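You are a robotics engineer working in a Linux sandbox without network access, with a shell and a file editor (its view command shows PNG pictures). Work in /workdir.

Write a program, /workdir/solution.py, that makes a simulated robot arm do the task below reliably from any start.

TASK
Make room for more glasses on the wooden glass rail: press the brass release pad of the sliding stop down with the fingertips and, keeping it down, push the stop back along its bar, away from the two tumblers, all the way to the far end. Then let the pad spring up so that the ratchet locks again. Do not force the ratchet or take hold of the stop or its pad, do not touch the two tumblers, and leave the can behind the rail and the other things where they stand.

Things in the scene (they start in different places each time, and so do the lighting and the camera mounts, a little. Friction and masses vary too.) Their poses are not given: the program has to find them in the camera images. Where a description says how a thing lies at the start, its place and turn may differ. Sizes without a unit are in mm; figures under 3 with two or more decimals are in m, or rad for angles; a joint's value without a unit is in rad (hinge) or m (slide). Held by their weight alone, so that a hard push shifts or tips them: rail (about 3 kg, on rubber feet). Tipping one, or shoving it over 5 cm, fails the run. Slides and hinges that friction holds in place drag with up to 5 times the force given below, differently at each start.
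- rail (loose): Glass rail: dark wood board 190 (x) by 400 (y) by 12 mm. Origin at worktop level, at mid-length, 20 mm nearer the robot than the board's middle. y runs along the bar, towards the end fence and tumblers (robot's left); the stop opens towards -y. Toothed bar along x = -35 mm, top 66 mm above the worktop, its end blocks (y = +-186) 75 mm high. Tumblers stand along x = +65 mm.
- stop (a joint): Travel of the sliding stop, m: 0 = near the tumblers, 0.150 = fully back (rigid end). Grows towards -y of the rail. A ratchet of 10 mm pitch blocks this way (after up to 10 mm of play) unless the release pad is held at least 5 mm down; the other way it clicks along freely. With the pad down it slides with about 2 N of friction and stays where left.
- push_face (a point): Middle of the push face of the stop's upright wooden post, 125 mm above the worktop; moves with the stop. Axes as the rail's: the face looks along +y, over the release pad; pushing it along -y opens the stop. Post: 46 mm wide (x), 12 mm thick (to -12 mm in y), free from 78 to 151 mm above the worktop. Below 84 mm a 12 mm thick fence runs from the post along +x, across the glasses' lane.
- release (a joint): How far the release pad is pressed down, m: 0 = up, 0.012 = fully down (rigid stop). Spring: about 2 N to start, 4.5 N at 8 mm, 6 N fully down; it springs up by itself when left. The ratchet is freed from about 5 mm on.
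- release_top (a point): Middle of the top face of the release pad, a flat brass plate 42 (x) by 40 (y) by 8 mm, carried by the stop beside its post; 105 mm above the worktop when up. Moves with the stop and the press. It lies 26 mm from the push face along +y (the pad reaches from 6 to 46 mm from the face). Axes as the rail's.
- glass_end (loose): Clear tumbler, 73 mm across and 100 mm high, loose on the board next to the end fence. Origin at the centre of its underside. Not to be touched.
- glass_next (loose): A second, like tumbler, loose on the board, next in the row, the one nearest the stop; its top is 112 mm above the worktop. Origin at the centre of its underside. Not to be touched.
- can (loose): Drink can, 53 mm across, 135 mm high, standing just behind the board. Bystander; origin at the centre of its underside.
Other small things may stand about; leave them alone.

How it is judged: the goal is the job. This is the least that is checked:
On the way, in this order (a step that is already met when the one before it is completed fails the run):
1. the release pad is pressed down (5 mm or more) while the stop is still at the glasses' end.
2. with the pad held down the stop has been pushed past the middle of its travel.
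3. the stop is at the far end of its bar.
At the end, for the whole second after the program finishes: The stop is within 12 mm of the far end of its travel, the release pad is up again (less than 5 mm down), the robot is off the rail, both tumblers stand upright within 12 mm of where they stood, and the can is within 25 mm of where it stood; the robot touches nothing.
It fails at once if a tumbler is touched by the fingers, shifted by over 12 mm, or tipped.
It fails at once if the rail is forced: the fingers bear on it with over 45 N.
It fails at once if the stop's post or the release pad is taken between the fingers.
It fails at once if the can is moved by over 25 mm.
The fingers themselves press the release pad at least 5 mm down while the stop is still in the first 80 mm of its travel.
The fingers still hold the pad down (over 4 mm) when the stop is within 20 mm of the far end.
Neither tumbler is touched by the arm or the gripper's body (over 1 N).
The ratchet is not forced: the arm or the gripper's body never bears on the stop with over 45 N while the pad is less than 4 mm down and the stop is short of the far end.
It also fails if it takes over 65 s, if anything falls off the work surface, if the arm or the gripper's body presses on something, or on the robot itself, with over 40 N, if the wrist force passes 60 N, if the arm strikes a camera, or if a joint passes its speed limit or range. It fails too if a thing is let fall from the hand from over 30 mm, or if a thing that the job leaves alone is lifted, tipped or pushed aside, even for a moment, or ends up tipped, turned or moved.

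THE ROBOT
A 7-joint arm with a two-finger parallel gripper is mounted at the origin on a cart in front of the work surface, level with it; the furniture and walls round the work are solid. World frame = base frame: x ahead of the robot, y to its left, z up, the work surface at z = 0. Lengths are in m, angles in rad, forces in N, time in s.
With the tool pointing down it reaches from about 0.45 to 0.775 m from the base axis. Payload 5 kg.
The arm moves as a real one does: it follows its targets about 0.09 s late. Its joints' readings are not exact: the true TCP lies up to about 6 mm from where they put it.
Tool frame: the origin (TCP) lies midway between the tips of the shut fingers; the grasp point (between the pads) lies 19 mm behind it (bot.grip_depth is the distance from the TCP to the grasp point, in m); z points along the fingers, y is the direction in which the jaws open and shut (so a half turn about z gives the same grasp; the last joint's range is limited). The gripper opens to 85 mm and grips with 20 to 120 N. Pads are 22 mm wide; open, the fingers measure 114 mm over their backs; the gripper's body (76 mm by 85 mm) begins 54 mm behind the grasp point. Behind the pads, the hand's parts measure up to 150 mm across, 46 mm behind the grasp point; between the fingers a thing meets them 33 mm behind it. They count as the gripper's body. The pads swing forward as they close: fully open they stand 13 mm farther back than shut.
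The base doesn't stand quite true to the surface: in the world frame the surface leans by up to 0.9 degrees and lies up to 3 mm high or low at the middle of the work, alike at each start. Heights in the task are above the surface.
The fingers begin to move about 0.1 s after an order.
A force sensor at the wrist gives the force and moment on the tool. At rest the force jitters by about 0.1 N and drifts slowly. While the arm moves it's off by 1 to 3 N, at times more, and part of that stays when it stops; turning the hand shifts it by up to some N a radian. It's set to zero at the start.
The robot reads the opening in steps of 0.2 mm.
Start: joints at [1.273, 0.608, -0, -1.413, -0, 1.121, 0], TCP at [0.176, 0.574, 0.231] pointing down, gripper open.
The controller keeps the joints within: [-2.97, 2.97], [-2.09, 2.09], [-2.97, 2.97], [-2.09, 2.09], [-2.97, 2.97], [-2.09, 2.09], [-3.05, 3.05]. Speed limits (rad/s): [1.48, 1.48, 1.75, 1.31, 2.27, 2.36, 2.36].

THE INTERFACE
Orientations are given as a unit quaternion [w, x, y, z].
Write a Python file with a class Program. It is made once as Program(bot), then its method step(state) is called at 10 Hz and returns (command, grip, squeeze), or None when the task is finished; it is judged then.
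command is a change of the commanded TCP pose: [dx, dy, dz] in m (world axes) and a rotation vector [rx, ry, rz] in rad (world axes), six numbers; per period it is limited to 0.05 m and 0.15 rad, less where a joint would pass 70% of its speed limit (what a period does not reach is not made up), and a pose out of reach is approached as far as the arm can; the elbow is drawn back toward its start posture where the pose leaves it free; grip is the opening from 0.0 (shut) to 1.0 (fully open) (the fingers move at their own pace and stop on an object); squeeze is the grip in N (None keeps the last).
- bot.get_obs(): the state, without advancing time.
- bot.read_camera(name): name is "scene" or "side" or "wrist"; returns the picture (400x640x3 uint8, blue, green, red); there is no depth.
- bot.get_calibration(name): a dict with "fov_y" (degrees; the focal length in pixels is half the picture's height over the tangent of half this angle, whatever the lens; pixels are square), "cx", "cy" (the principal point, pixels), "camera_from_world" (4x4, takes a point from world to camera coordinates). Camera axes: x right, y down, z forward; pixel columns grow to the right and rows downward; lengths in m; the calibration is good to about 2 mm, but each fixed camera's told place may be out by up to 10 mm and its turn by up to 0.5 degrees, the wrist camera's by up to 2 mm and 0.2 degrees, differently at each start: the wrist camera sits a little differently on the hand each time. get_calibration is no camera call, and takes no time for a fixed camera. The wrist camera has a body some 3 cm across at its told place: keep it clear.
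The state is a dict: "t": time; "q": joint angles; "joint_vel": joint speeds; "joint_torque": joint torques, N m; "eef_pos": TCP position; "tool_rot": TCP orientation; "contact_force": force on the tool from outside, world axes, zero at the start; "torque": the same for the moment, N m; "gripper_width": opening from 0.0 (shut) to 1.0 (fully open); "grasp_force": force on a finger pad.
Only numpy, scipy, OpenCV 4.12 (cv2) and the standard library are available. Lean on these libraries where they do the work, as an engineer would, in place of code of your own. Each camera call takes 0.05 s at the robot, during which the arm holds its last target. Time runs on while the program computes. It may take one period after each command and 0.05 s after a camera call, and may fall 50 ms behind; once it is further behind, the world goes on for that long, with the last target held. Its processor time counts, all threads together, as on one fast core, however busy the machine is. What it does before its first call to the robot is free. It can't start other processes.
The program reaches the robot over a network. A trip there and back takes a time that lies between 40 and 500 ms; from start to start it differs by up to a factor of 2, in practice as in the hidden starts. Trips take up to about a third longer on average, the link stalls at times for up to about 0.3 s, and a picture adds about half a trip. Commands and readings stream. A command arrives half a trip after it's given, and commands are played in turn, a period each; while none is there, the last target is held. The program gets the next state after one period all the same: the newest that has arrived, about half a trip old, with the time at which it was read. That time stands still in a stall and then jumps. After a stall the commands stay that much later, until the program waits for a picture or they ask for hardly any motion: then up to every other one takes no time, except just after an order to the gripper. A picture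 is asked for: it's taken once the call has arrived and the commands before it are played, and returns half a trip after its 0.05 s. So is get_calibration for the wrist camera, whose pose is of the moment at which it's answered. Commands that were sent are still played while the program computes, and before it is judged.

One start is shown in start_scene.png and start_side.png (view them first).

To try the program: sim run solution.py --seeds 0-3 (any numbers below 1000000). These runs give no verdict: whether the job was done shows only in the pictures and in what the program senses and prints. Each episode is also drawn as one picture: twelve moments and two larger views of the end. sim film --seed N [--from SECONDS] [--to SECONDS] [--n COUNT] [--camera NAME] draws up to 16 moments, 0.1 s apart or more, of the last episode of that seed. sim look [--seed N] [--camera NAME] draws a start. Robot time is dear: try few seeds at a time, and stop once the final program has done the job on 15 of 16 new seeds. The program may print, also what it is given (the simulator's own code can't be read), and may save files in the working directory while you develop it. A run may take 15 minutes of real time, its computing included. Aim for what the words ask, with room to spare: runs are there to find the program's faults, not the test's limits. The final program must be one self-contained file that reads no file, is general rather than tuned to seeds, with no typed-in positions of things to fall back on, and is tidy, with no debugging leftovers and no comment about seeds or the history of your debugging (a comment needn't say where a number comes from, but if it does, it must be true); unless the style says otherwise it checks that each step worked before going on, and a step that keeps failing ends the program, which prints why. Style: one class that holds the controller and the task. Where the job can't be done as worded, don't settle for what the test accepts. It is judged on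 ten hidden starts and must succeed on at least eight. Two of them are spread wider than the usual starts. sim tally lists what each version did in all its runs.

View /workdir/start_scene.png

View /workdir/start_side.png

```bash
cd /workdir; ls -la; sim --help; sim run --help; sim film --help; sim look --help; nproc; python3 -V
```

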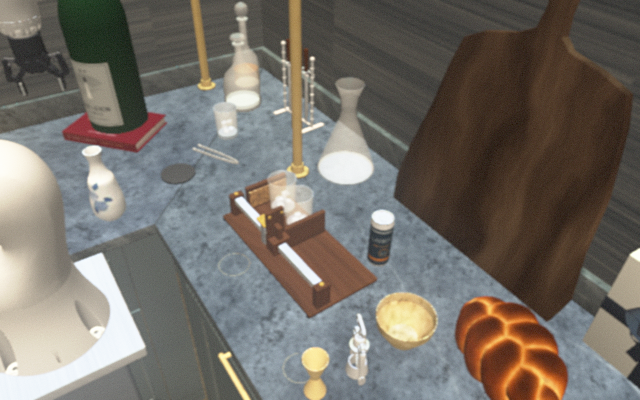

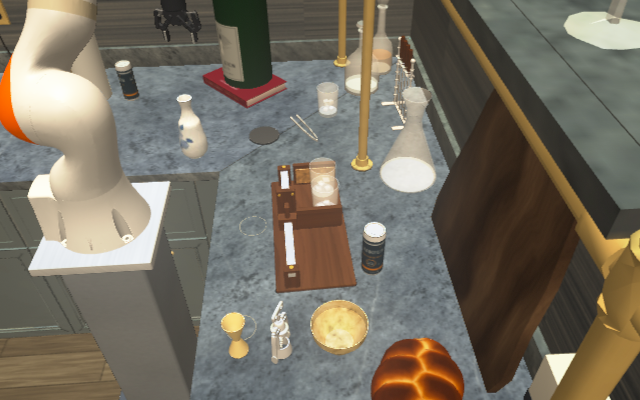

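```text
total 764
drwxr-xr-x  3 agent agent   4096 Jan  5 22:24 .
drwxr-xr-x 23 root  root    4096 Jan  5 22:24 ..
drwxr-xr-x  2 agent agent   4096 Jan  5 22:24 pics
-rw-r--r--  1 agent agent 437187 Jan  1  1970 start_scene.png
-rw-r--r--  1 agent agent 328832 Jan  1  1970 start_side.png
usage: sim [-h] {run,look,film,tally} ...

positional arguments:
  {run,look,film,tally}

options:
  -h, --help            show this help message and exit
usage: sim run [-h] [--seeds SEEDS] [--film] program

positional arguments:
  program

options:
  -h, --help     show this help message and exit
  --seeds SEEDS
  --film
usage: sim film [-h] [--seed SEED] [--from START] [--to STOP] [--n N]
                [--camera CAMERA]

options:
  -h, --help       show this help message and exit
  --seed SEED
  --from START
  --to STOP
  --n N
  --camera CAMERA
usage: sim look [-h] [--seed SEED] [--camera CAMERA]

options:
  -h, --help       show this help message and exit
  --seed SEED
  --camera CAMERA
4
Python 3.13.15
```

```bash
cd /workdir; for s in 1 2 3 4; do sim look --seed $s; done; sim look --seed 1 --camera wrist; ls pics
```

```text
picture: /workdir/pics/look_1.png
picture: /workdir/pics/look_2.png
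picture: /workdir/pics/look_3.png
picture: /workdir/pics/look_4.png
picture: /workdir/pics/look_5.png
look_1.png
look_2.png
look_3.png
look_4.png
look_5.png
```

View /workdir/pics/look_1.png

View /workdir/pics/look_2.png

View /workdir/pics/look_3.png

View /workdir/pics/look_4.png

View /workdir/pics/look_5.png

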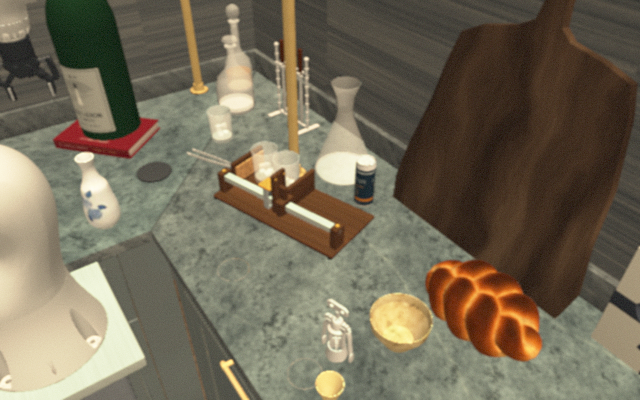

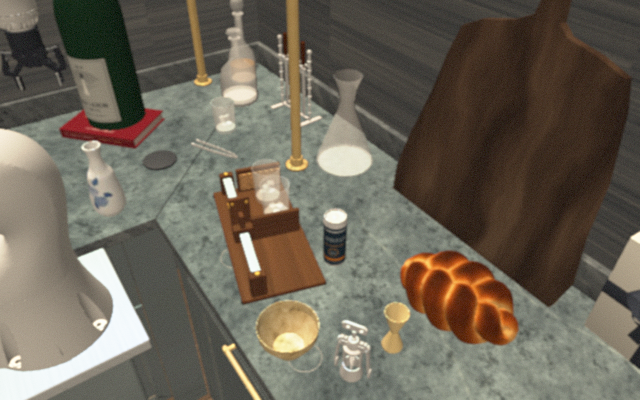

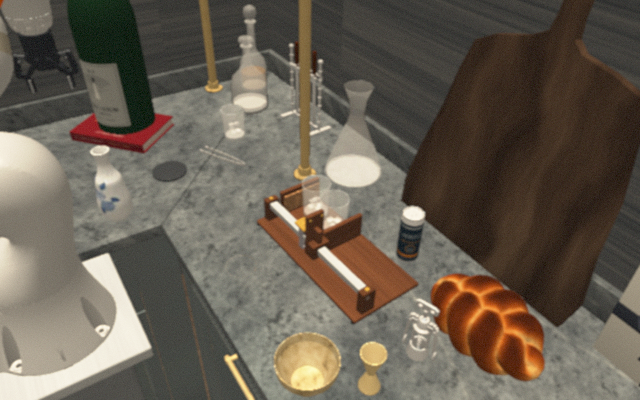

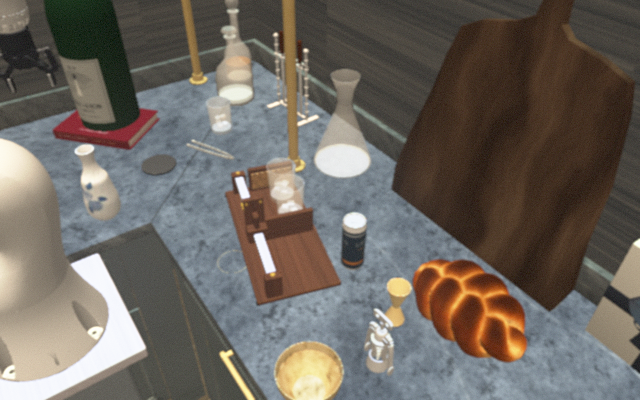

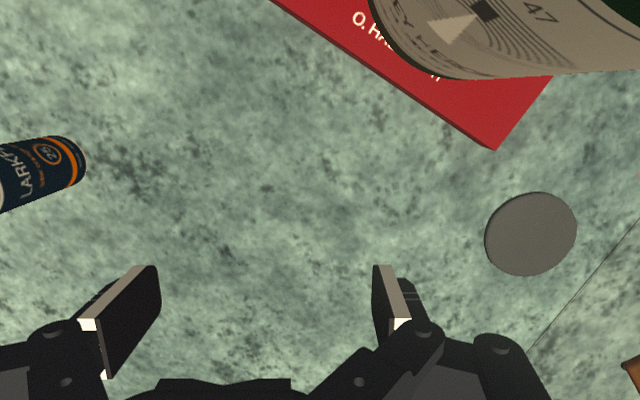

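```bash
cd /workdir; mkdir -p d; cat > probe.py <<'E'
import numpy as np, cv2, pickle, time
np.set_printoptions(precision=4,suppress=True)
class Program:
    def __init__(s,bot): s.bot=bot
    def step(s,st):
        print(st)
        D={'st':st}
        for n in ('scene','side','wrist'):
            D[n]=(s.bot.read_camera(n),s.bot.get_calibration(n))
            c=D[n][1]; print(n,s.bot.get_obs()['t'],{k:v for k,v in c.items() if k!='camera_from_world'},np.linalg.inv(c['camera_from_world']))
        pickle.dump(D,open('d/p_%d.pkl'%(time.time()*1000),'wb'))
        return None
E
sim run probe.py --seeds 1; ls d; sim look --seed 1 --camera side
```

```text
seed 1: ran (4.43 s)
  peaks (forces smoothed over 0.04 s; joint_speed as a share of its limit): {'wrist_N': 0.04, 'joint_speed': 0.0}
  printed:
    {'t': 0.0, 'q': array([ 1.273 ,  0.6078,  0.    , -1.4132,  0.    ,  1.1206, -0.    ]), 'joint_vel': array([-0.0027,  0.    ,  0.0036,  0.003 ,  0.0018,  0.0021,  0.0015]), 'joint_torque': array([  0.0479, -58.3334,  -0.4709,  23.9278,  -0.6362,  -0.0073,
             0.0062]), 'eef_pos': array([0.176 , 0.5736, 0.2313]), 'tool_rot': array([ 0.    ,  0.8042,  0.5944, -0.    ]), 'contact_force': array([0., 0., 0.]), 'torque': array([ 0.0066, -0.0152,  0.0045]), 'grasp_force': 0.0, 'gripper_width': 1.0009953161592504}
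    scene 0.5667 {'fov_y': 43.077028817109245, 'cx': 318.90154243199413, 'cy': 201.62596162915813} [[ 0.8203 -0.3562  0.4474  0.0981]
     [-0.5719 -0.5102  0.6424 -0.8356]
     [-0.0005 -0.7828 -0.6223  0.8519]
     [ 0.      0.      0.      1.    ]]
    side 1.3667 {'fov_y': 41.86538092746157, 'cx': 328.94952953540235, 'cy': 195.3909448586359} [[ 0.9957 -0.0711  0.0586  0.535 ]
     [-0.0916 -0.6959  0.7123 -1.0302]
     [-0.0099 -0.7146 -0.6995  1.0071]
     [ 0.      0.      0.      1.    ]]
    wrist 2.8417 {'fov_y': 57.854070878519344, 'cx': 323.3056954138603, 'cy': 198.90626517459287} [[ 0.9559 -0.2806 -0.0873  0.2186]
     [-0.2939 -0.9135 -0.2815  0.6384]
     [-0.0007  0.2947 -0.9556  0.3734]
     [ 0.      0.      0.      1.    ]]
1 run
p_1799187932961.pkl
picture: /workdir/pics/look_6.png
```

```bash
cd /workdir; cat > u.py <<'E'
import numpy as np, cv2, pickle, glob
np.set_printoptions(precision=4,suppress=True,linewidth=150)
def K(c):
    f=200/np.tan(np.radians(c['fov_y'])/2); return np.array([[f,0,c['cx']],[0,f,c['cy']],[0,0,1]])
def back(c,u,v,z):
    T=np.linalg.inv(c['camera_from_world']); d=T[:3,:3]@np.linalg.inv(K(c))@[u,v,1]
    return T[:3,3]+d*(z-T[2,3])/d[2]
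E
python3 -c "
from u import *
D=pickle.load(open(glob.glob('d/p_*')[0],'rb'))
c=D['scene'][1]
for n,p in dict(bottle=(110,125,.03),bottleR=(140,122,.03),vase=(105,220,0),pole2=(198,90,0),pole=(293,175,0),flask=(343,167,0),b1=(215,197,.012),b2=(331,253,.012),b3=(373,215,.012)).items(): print(n,back(c,*p))
cv2.imwrite('pics/a.png',cv2.resize(np.vstack([D['scene'][0],D['side'][0]]),None,fx=2,fy=2,interpolation=cv2.INTER_CUBIC))
"
```

View /workdir/pics/a.png

```text
bottle [0.3642 0.7232 0.03  ]
bottleR [0.4501 0.6868 0.03  ]
vase [0.2136 0.2977 0.    ]
pole2 [0.7235 0.8527 0.    ]
pole [0.7199 0.1883 0.    ]
flask [0.8631 0.138  0.    ]
b1 [0.4838 0.2082 0.012 ]
b2 [ 0.6139 -0.1449  0.012 ]
b3 [ 0.7846 -0.0939  0.012 ]
```

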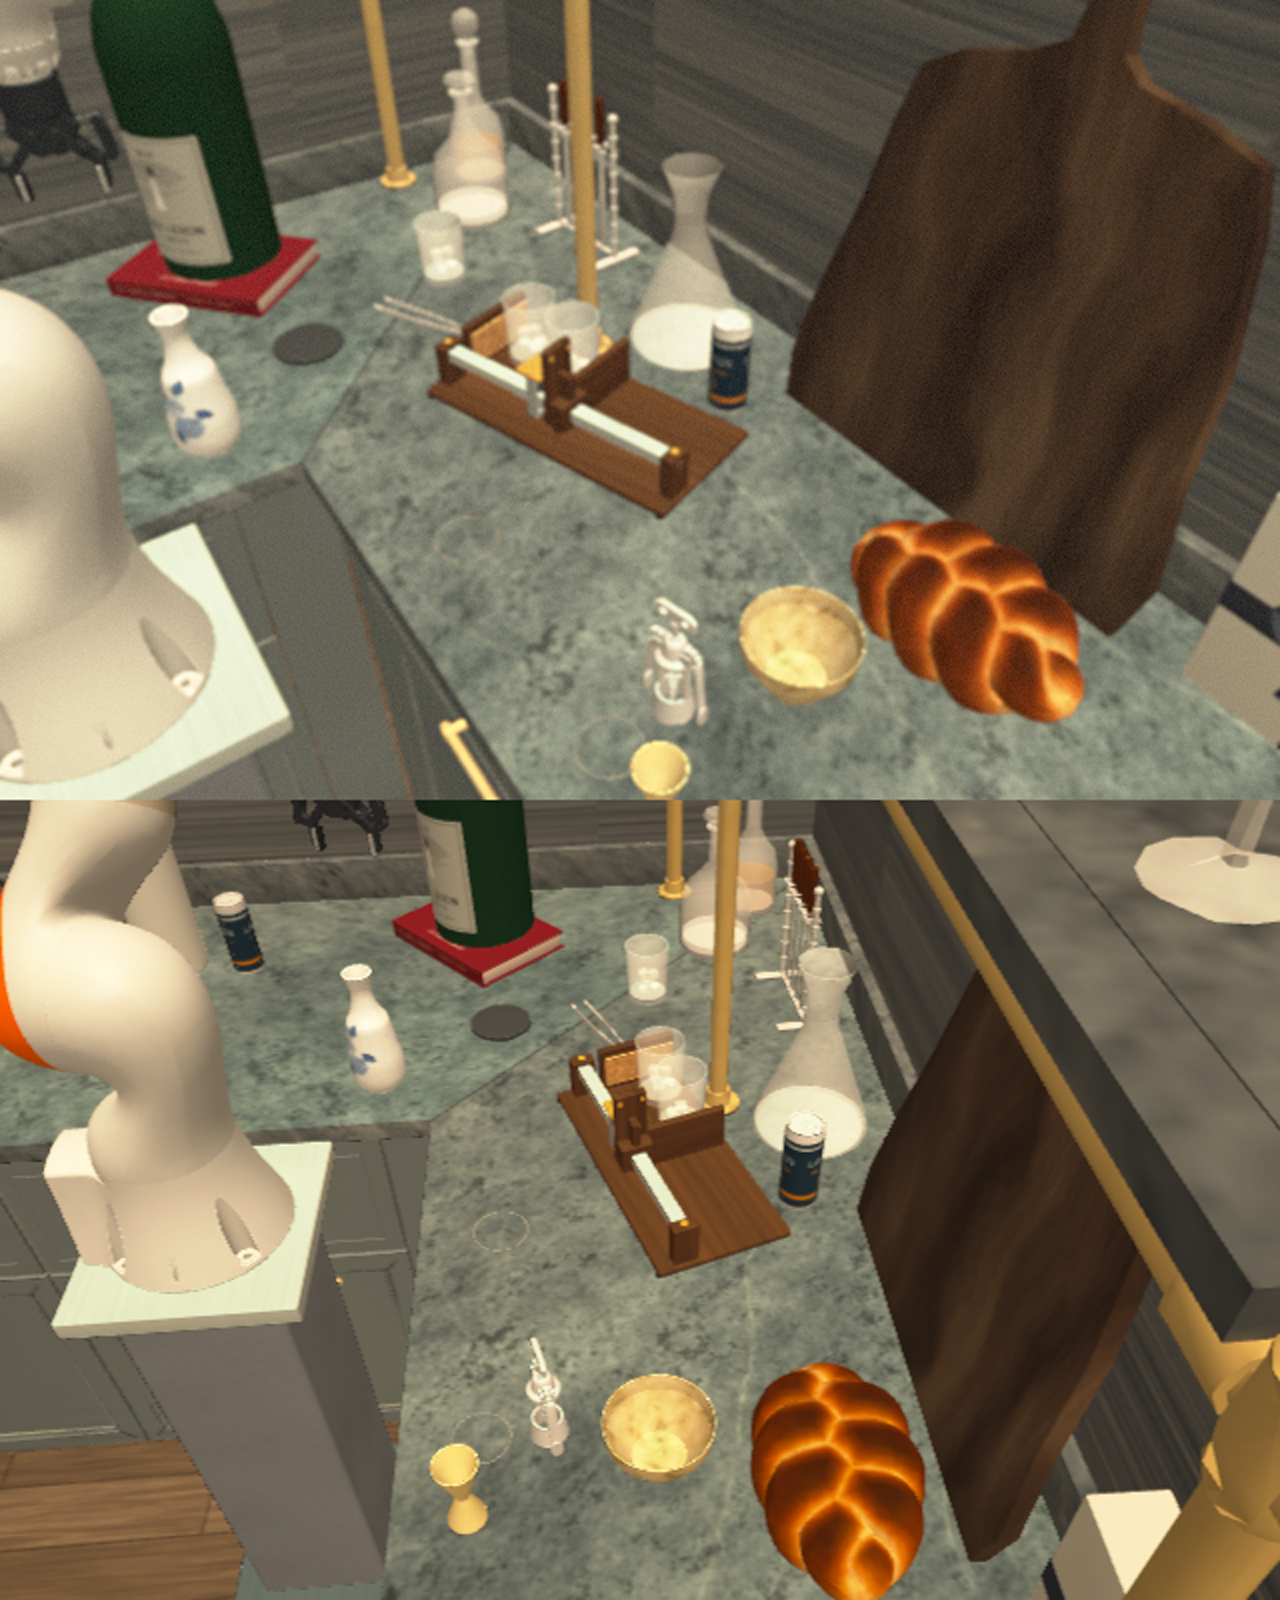

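```bash
cd /workdir; mkdir -p L; for s in $(seq 10 33); do for c in scene side; do f=$(sim look --seed $s --camera $c | cut -d' ' -f2); mv $f L/${c}_$s.png; done; done; python3 -c "
import cv2,numpy as np
ims=[cv2.imread(f'L/side_{s}.png')[100:380,180:480] for s in range(10,34)]
cv2.imwrite('pics/a.png',np.vstack([np.hstack(ims[i:i+6]) for i in range(0,24,6)]))"
```

View /workdir/pics/a.png

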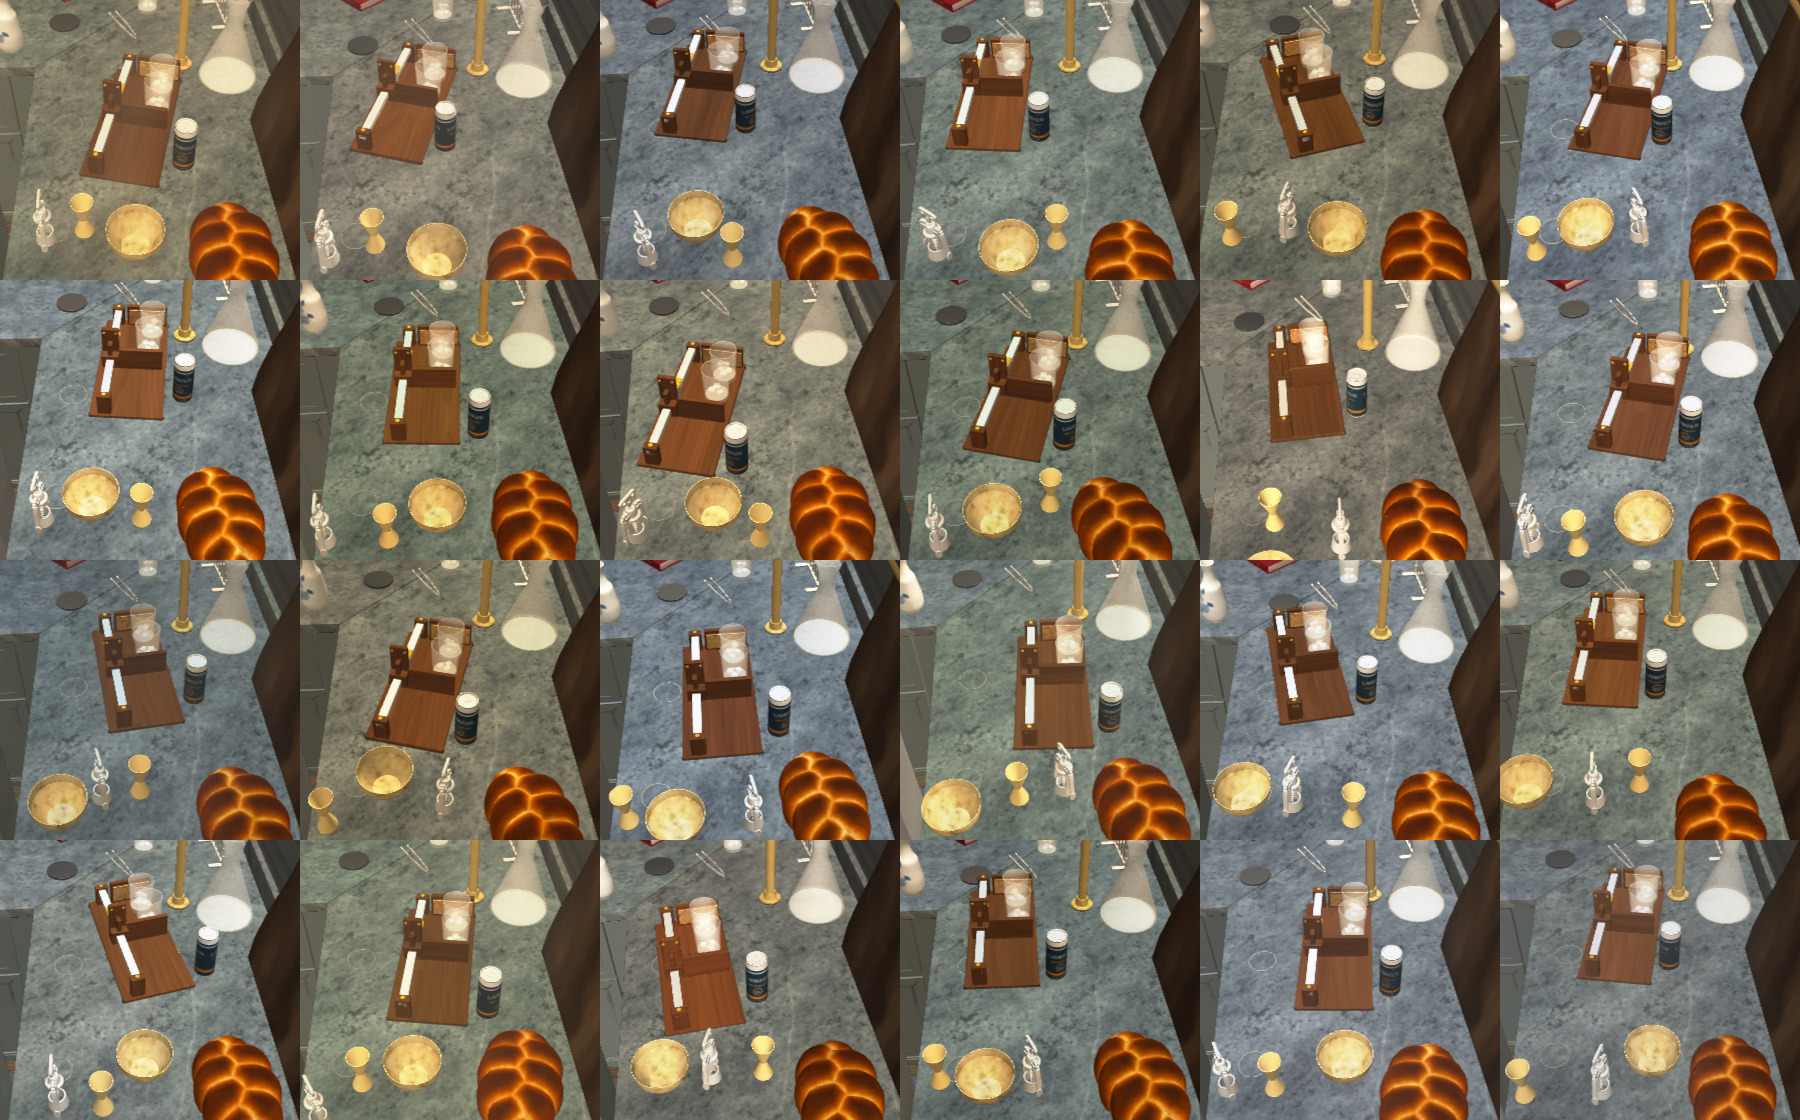

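```bash
cd /workdir; cat > co.py <<'E'
import numpy as np, cv2
from scipy.spatial.transform import Rotation as Rot
def project(calib, pts):
    T=np.asarray(calib['camera_from_world']); p=pts@T[:3,:3].T+T[:3,3]
    f=200/np.tan(np.radians(calib['fov_y'])/2)
    return f*p[...,:2]/p[...,2:]+[calib['cx'],calib['cy']]
def coarse(views):
    cell=.005
    gx,gy=np.meshgrid(np.arange(.1,1.1,cell),np.arange(-.65,.65,cell),indexing='ij')
    wood=0;light=0
    for img,c in views:
        lg=np.log(cv2.GaussianBlur(img,(0,0),.8).astype(np.float32)+8)
        def top(a,z):
            uv=project(c,np.dstack([gx,gy,np.full_like(gx,z)])).astype(np.float32)
            return cv2.remap(a,uv,None,cv2.INTER_LINEAR,borderMode=cv2.BORDER_REPLICATE)
        red=top(lg[...,2]-lg[...,1],.012)
        wood=wood+np.clip((red-np.percentile(red,30))/.3,0,1)
        light=light+top(lg[...,0],.066)
    n=50
    tx,ty=np.meshgrid(*[np.arange(-n,n+1)*cell]*2,indexing='ij')
    best=[]
    for yaw in np.radians(np.arange(-60,61,3)):
        x=np.cos(yaw)*tx+np.sin(yaw)*ty; y=np.cos(yaw)*ty-np.sin(yaw)*tx
        out=np.maximum(abs(x-.02)-.095,abs(y)-.2)
        bar=(abs(x+.035)<.01)&(abs(y)<.17)&(abs(y-.05)>.06)
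        nb=(abs(x+.035)<.028)&(abs(y)<.2)&(abs(y-.05)>.06)
        s=0
        for m,t,k in((wood,out<0,(out<.03)&((y<.05)|(x<-.03))),(light,bar,nb)):
            s=s+np.nan_to_num(cv2.matchTemplate(m,t.astype(np.float32),cv2.TM_CCOEFF_NORMED,mask=k.astype(np.float32)),posinf=0,neginf=0)/2
        i,j=np.unravel_index(s.argmax(),s.shape)
        s2=s.copy(); s2[max(i-12,0):i+12,max(j-20,0):j+20]=0
        best.append((s[i,j],gx[i+n,j+n],gy[i+n,j+n],yaw,s2.max()))
    return np.array(max(best))
E
python3 -c "
from u import *; from co import *; import time
cv2.setNumThreads(1)
D=pickle.load(open(glob.glob('d/p_*')[0],'rb'))
t=time.time();print(coarse([D['scene'],D['side']]),time.time()-t)
for s in range(10,34):
  print(s,*[coarse([(cv2.imread(f'L/{c}_{s}.png'),D[c][1])]) for c in('scene','side')])
"
```

```text
[0.797  0.615  0.05   0.3142 0.454 ] 0.4738461971282959
10 [ 0.7711  0.57   -0.035  -0.2618  0.4424] [ 0.7462  0.555  -0.1    -0.2618  0.3989]
11 [ 0.7839  0.52    0.04   -0.3665  0.3316] [ 0.6528  0.49   -0.03   -0.3665  0.3145]
12 [ 0.7802  0.535   0.105  -0.2618  0.421 ] [ 0.6592  0.48    0.03   -0.2094  0.4023]
13 [ 0.7316  0.495   0.09   -0.1571  0.3557] [ 0.7021  0.45    0.     -0.1571  0.3675]
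14 [0.7382 0.495  0.005  0.2618 0.4818] [ 0.7783  0.49   -0.01    0.2094  0.4303]
15 [ 0.7903  0.555   0.045  -0.3142  0.368 ] [ 0.621   0.525  -0.035  -0.3142  0.3952]
16 [ 0.7697  0.575   0.055  -0.1571  0.4701] [ 0.7744  0.555   0.035  -0.1571  0.4157]
17 [ 0.8125  0.535  -0.01   -0.1047  0.4142] [ 0.7889  0.53   -0.055  -0.1047  0.3969]
18 [ 0.7414  0.465  -0.11   -0.3142  0.4613] [ 0.5987  0.455  -0.12   -0.2618  0.4298]
19 [ 0.7966  0.54   -0.045  -0.3142  0.3979] [ 0.7369  0.52   -0.08   -0.3142  0.4122]
20 [0.7665 0.5    0.035  0.0524 0.4435] [ 0.7698  0.475  -0.04    0.0524  0.3559]
21 [ 0.7912  0.595  -0.015  -0.3142  0.4488] [ 0.6948  0.575  -0.095  -0.3142  0.3882]
22 [ 0.7609  0.555  -0.01    0.1047  0.487 ] [ 0.7773  0.555  -0.075   0.1047  0.4185]
23 [ 0.7662  0.55   -0.065  -0.3142  0.446 ] [ 0.6864  0.525  -0.11   -0.3142  0.4172]
24 [ 0.7643  0.51   -0.085   0.0524  0.465 ] [ 0.7527  0.51   -0.15    0.      0.4343]
25 [ 0.8053  0.585  -0.135  -0.1047  0.4451] [ 0.8182  0.595  -0.125  -0.0524  0.424 ]
26 [0.7019 0.495  0.035  0.1571 0.4831] [ 0.7234  0.485  -0.05    0.1047  0.4482]
27 [ 0.7189  0.52    0.055  -0.1571  0.4839] [ 0.7199  0.49    0.01   -0.1571  0.4421]
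28 [0.8029 0.575  0.03   0.2618 0.4797] [ 0.8322  0.57   -0.04    0.2094  0.3761]
29 [ 0.8287  0.575  -0.08   -0.1571  0.4182] [ 0.8089  0.555  -0.1    -0.1571  0.4003]
30 [ 0.7287  0.48   -0.06    0.0524  0.4827] [ 0.7696  0.45   -0.12    0.1047  0.4698]
31 [ 0.7648  0.49    0.075  -0.0524  0.5128] [ 0.7725  0.475   0.005  -0.0524  0.433 ]
32 [ 0.7576  0.58   -0.03   -0.1047  0.4504] [ 0.7975  0.56   -0.065  -0.1047  0.4468]
33 [ 0.8065  0.55    0.045  -0.1571  0.4205] [ 0.7794  0.535   0.025  -0.2094  0.4048]
```

```bash
cd /workdir; cat co.py > ex.py; cat >> ex.py <<'E'
import pickle,time
np.set_printoptions(precision=4,suppress=True,linewidth=150)
class Program:
    def __init__(s,bot): s.bot=bot; s.g=s.run(); cv2.setNumThreads(1)
    def step(s,st):
        s.st=st; return next(s.g,None)
    def cmd(s,p,R):
        c=np.r_[p-s.p,(R*s.R.inv()).as_rotvec()]; s.p,s.R=p,R; return c,0.0,20
    def move(s,p,R,v=.2):
        cyl=lambda p:np.array([np.hypot(p[0],p[1]),np.arctan2(p[1],p[0]),p[2]])
        a,b=cyl(s.p),cyl(p); R0=s.R; w=(R*R0.inv()).as_rotvec()
        n=int(max(np.linalg.norm(p-s.p)/v,np.linalg.norm(w)/.5,.5)*10)+1
        for i in range(1,n+1):
            u=(1-np.cos(np.pi*i/n))/2; r,t,z=a+(b-a)*u
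            yield s.cmd(np.array([r*np.cos(t),r*np.sin(t),z]),Rot.from_rotvec(w*u)*R0)
    def run(s):
        st=s.st; s.p=st['eef_pos'].copy(); s.R=Rot.from_quat(st['tool_rot'],scalar_first=True)
        V=[(s.bot.read_camera(n),s.bot.get_calibration(n)) for n in('scene','side')]
        c=coarse(V); print(c); o=np.r_[c[1:3],0]; Y=Rot.from_euler('z',c[3])
        down=Rot.from_matrix([[0,1,0],[1,0,0],[0,0,-1]])
        yield from s.move(np.r_[s.p[:2]*.5/.6,.3],s.R)
        W=[]
        for p,tilt in (([-.035,.08,.3],0),([-.035,.12,.25],0),([-.035,.1,.2],0),([-.035,.1,.18],12)):
            yield from s.move(o+Y.apply(p),Y*Rot.from_euler('x',-tilt,degrees=True)*down)
            for _ in range(4): yield s.cmd(s.p,s.R)
            W.append((s.bot.read_camera('wrist'),s.bot.get_calibration('wrist')))
            st=s.bot.get_obs();print(st['t'],st['eef_pos']-s.p,st['q'],st['contact_force'])
        pickle.dump(dict(V=V,W=W,c=c),open('d/e_%.3f.pkl'%c[1],'wb'))
E
sim run ex.py --seeds 1; sim run ex.py --seeds 10; python3 -c "
from u import *
rows=[]
for f in sorted(glob.glob('d/e_*')):
  W=pickle.load(open(f,'rb'))['W']; rows.append(np.vstack([w[0] for w in W]))
cv2.imwrite('pics/a.png',np.hstack(rows))"
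```

View /workdir/pics/a.png

```text
seed 1: ran (16.36 s, 0.53 s of it while the program computed)
  peaks (forces smoothed over 0.04 s; joint_speed as a share of its limit): {'wrist_N': 2.45, 'joint_speed': 0.42}
  printed:
    [0.797  0.615  0.05   0.3142 0.454 ]
    7.4 [0. 0. 0.] [ 0.2524  0.4755 -0.0693 -1.4381  0.0337  1.2292 -1.7055] [ 0.1726  0.6829 -0.0958]
    9.85 [ 0. -0.  0.] [ 0.3007  0.5148 -0.0373 -1.5124  0.0205  1.1147 -1.6257] [0.0301 0.6418 0.2123]
    12.275 [-0.  0. -0.] [ 0.2592  0.5752 -0.0284 -1.5575  0.0183  1.0092 -1.6593] [ 0.4099  0.2073 -0.2125]
    14.8 [ 0.  0. -0.] [ 0.4336  0.6106 -0.1196 -1.5817 -0.1718  0.9641 -1.4508] [ 0.1663  0.8503 -0.2489]
seed 1 drawn, picture: /workdir/pics/film_2_1.png
1 run
seed 10: ran (13.75 s, 0.53 s of it while the program computed)
  peaks (forces smoothed over 0.04 s; joint_speed as a share of its limit): {'wrist_N': 2.97, 'joint_speed': 0.41}
  printed:
    [ 0.7538  0.56   -0.04   -0.2618  0.419 ]
    6.5917 [ 0. -0.  0.] [ 0.1882  0.433  -0.1428 -1.5048  0.0639  1.2083 -1.2733] [-0.5693  0.1168  0.0179]
    8.4583 [0. 0. 0.] [ 0.2122  0.5113 -0.0859 -1.5195  0.0468  1.1127 -1.1925] [ 0.264  -0.1629  0.1122]
    10.4167 [ 0. -0.  0.] [ 0.1622  0.5537 -0.061  -1.5942  0.0382  0.9949 -1.2195] [-0.3596  0.1932 -0.2491]
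    12.3 [0. 0. 0.] [ 0.3016  0.6425 -0.1222 -1.5262 -0.1299  1.0741 -1.0412] [ 0.0327 -0.2959  0.0898]
seed 10 drawn, picture: /workdir/pics/film_3_10.png
1 run
```

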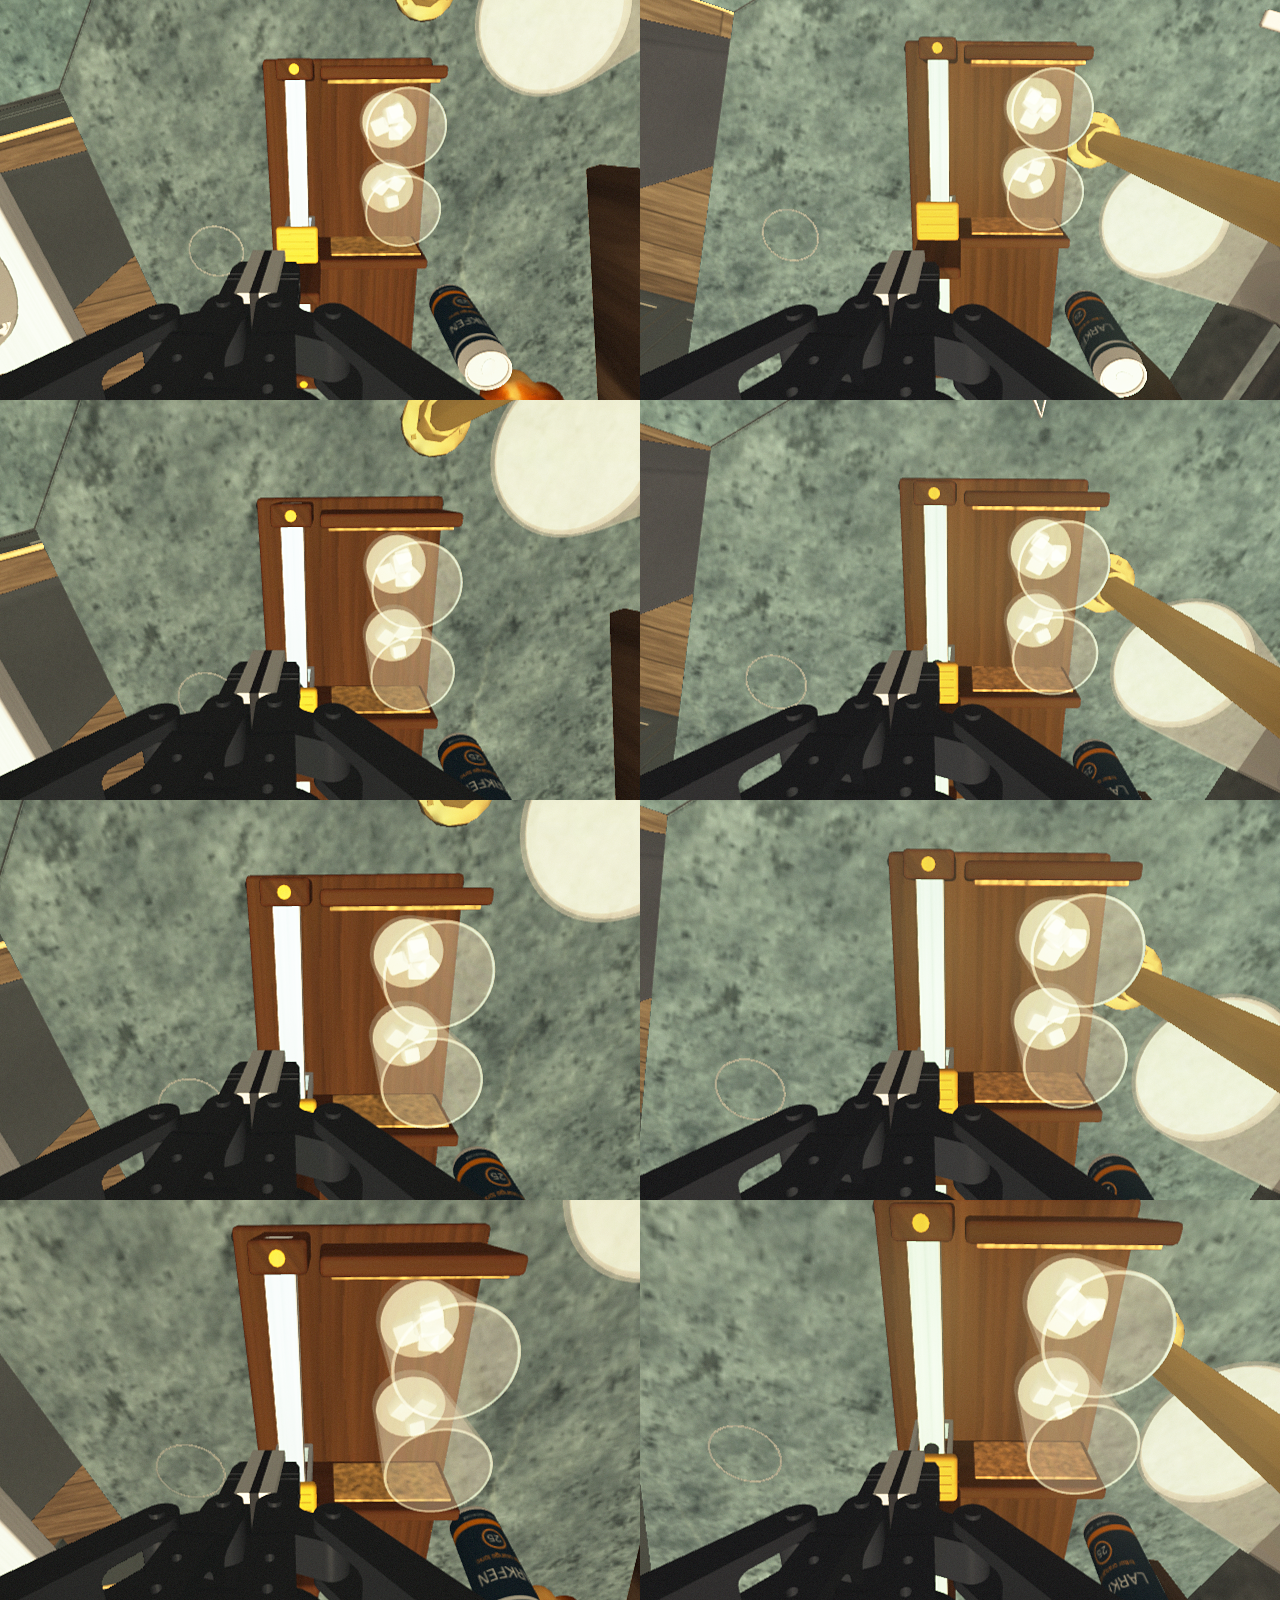

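```bash
cd /workdir; python3 -c "
from u import *; from co import *
for f in sorted(glob.glob('d/e_*')):
  D=pickle.load(open(f,'rb'));c=D['c'];o=np.r_[c[1:3],0]; Y=Rot.from_euler('z',c[3])
  for (im,cal),(p,tilt) in zip(D['W'],(([-.035,.08,.3],0),([-.035,.12,.25],0),([-.035,.1,.2],0),([-.035,.1,.18],12))):
    R=Y*Rot.from_euler('x',-tilt,degrees=True)*Rot.from_matrix([[0,1,0],[1,0,0],[0,0,-1]])
    print('cam in tool',R.inv().apply(np.linalg.inv(cal['camera_from_world'])[:3,3]-o-Y.apply(p)))
    m=(im[...,1].astype(int)-im[...,0]>90).astype(np.uint8)
    n,l,s,ce=cv2.connectedComponentsWithStats(m)
    for i in range(1,n):
      if s[i,4]>30 and 260<ce[i,0]<320: print('   ',s[i],np.median(im[l==i],0),[Y.inv().apply(back(cal,*ce[i],z)-o) for z in(.076,.105)])
im=D['W'][0][0];cv2.imwrite('pics/a.png',cv2.resize(im[20:300,230:400],None,fx=4,fy=4,interpolation=cv2.INTER_CUBIC))
"
```

View /workdir/pics/a.png

View /workdir/pics/film_3_10.png

```text
cam in tool [ 0.0745  0.0217 -0.142 ]
    [289  63  10  12  95] [ 75. 244. 254.] [array([-0.042 ,  0.1716,  0.076 ]), array([-0.0397,  0.1702,  0.105 ])]
    [ 276  227   42   37 1371] [ 69. 240. 253.] [array([-0.0413, -0.0098,  0.076 ]), array([-0.0391,  0.0032,  0.105 ])]
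    [300 381   8   7  46] [ 51. 240. 255.] [array([-0.0388, -0.202 ,  0.076 ]), array([-0.0368, -0.1737,  0.105 ])]
cam in tool [ 0.0745  0.0217 -0.142 ]
    [285 110  12  12 113] [ 79. 242. 254.] [array([-0.0418,  0.1714,  0.076 ]), array([-0.0392,  0.1735,  0.105 ])]
    [299 288  18  25 376] [ 55. 236. 252.] [array([-0.0289, -0.008 ,  0.076 ]), array([-0.0274,  0.0106,  0.105 ])]
cam in tool [ 0.0745  0.0217 -0.142 ]
    [277  85  14  15 168] [ 76. 242. 254.] [array([-0.0415,  0.1715,  0.076 ]), array([-0.0384,  0.1718,  0.105 ])]
    [299 300  17  13 168] [ 47. 217. 250.] [array([-0.0269, -0.0017,  0.076 ]), array([-0.0254,  0.0175,  0.105 ])]
cam in tool [ 0.0745  0.0217 -0.142 ]
    [269  49  16  19 235] [ 78. 241. 253.] [array([-0.0411,  0.1711,  0.076 ]), array([-0.0376,  0.1751,  0.105 ])]
    [299 283  18  30 448] [ 45. 222. 251.] [array([-0.0267, -0.0195,  0.076 ]), array([-0.025 ,  0.0088,  0.105 ])]
cam in tool [ 0.0745  0.0217 -0.142 ]
    [292  42  11  12  90] [ 76. 222. 248.] [array([-0.0385,  0.1903,  0.076 ]), array([-0.0365,  0.1874,  0.105 ])]
    [ 276  203   43   37 1553] [ 66. 220. 247.] [array([-0.0416,  0.0167,  0.076 ]), array([-0.0393,  0.0277,  0.105 ])]
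cam in tool [ 0.0745  0.0217 -0.142 ]
    [288  87  12  13 109] [ 72. 219. 247.] [array([-0.0383,  0.1901,  0.076 ]), array([-0.036 ,  0.1905,  0.105 ])]
    [298 264  20  40 723] [ 60. 219. 248.] [array([-0.0284,  0.0101,  0.076 ]), array([-0.027 ,  0.0271,  0.105 ])]
cam in tool [ 0.0745  0.0217 -0.142 ]
    [281  56  14  16 167] [ 73. 218. 246.] [array([-0.038 ,  0.1902,  0.076 ]), array([-0.0353,  0.1885,  0.105 ])]
    [299 271  19  43 709] [ 59. 216. 247.] [array([-0.0262,  0.0119,  0.076 ]), array([-0.0248,  0.0296,  0.105 ])]
cam in tool [ 0.0745  0.0217 -0.142 ]
    [272  13  18  20 259] [ 64. 216. 246.] [array([-0.0378,  0.1899,  0.076 ]), array([-0.0347,  0.1915,  0.105 ])]
    [285 257  32  44 829] [ 55. 211. 246.] [array([-0.0274,  0.0029,  0.076 ]), array([-0.0256,  0.0284,  0.105 ])]
```

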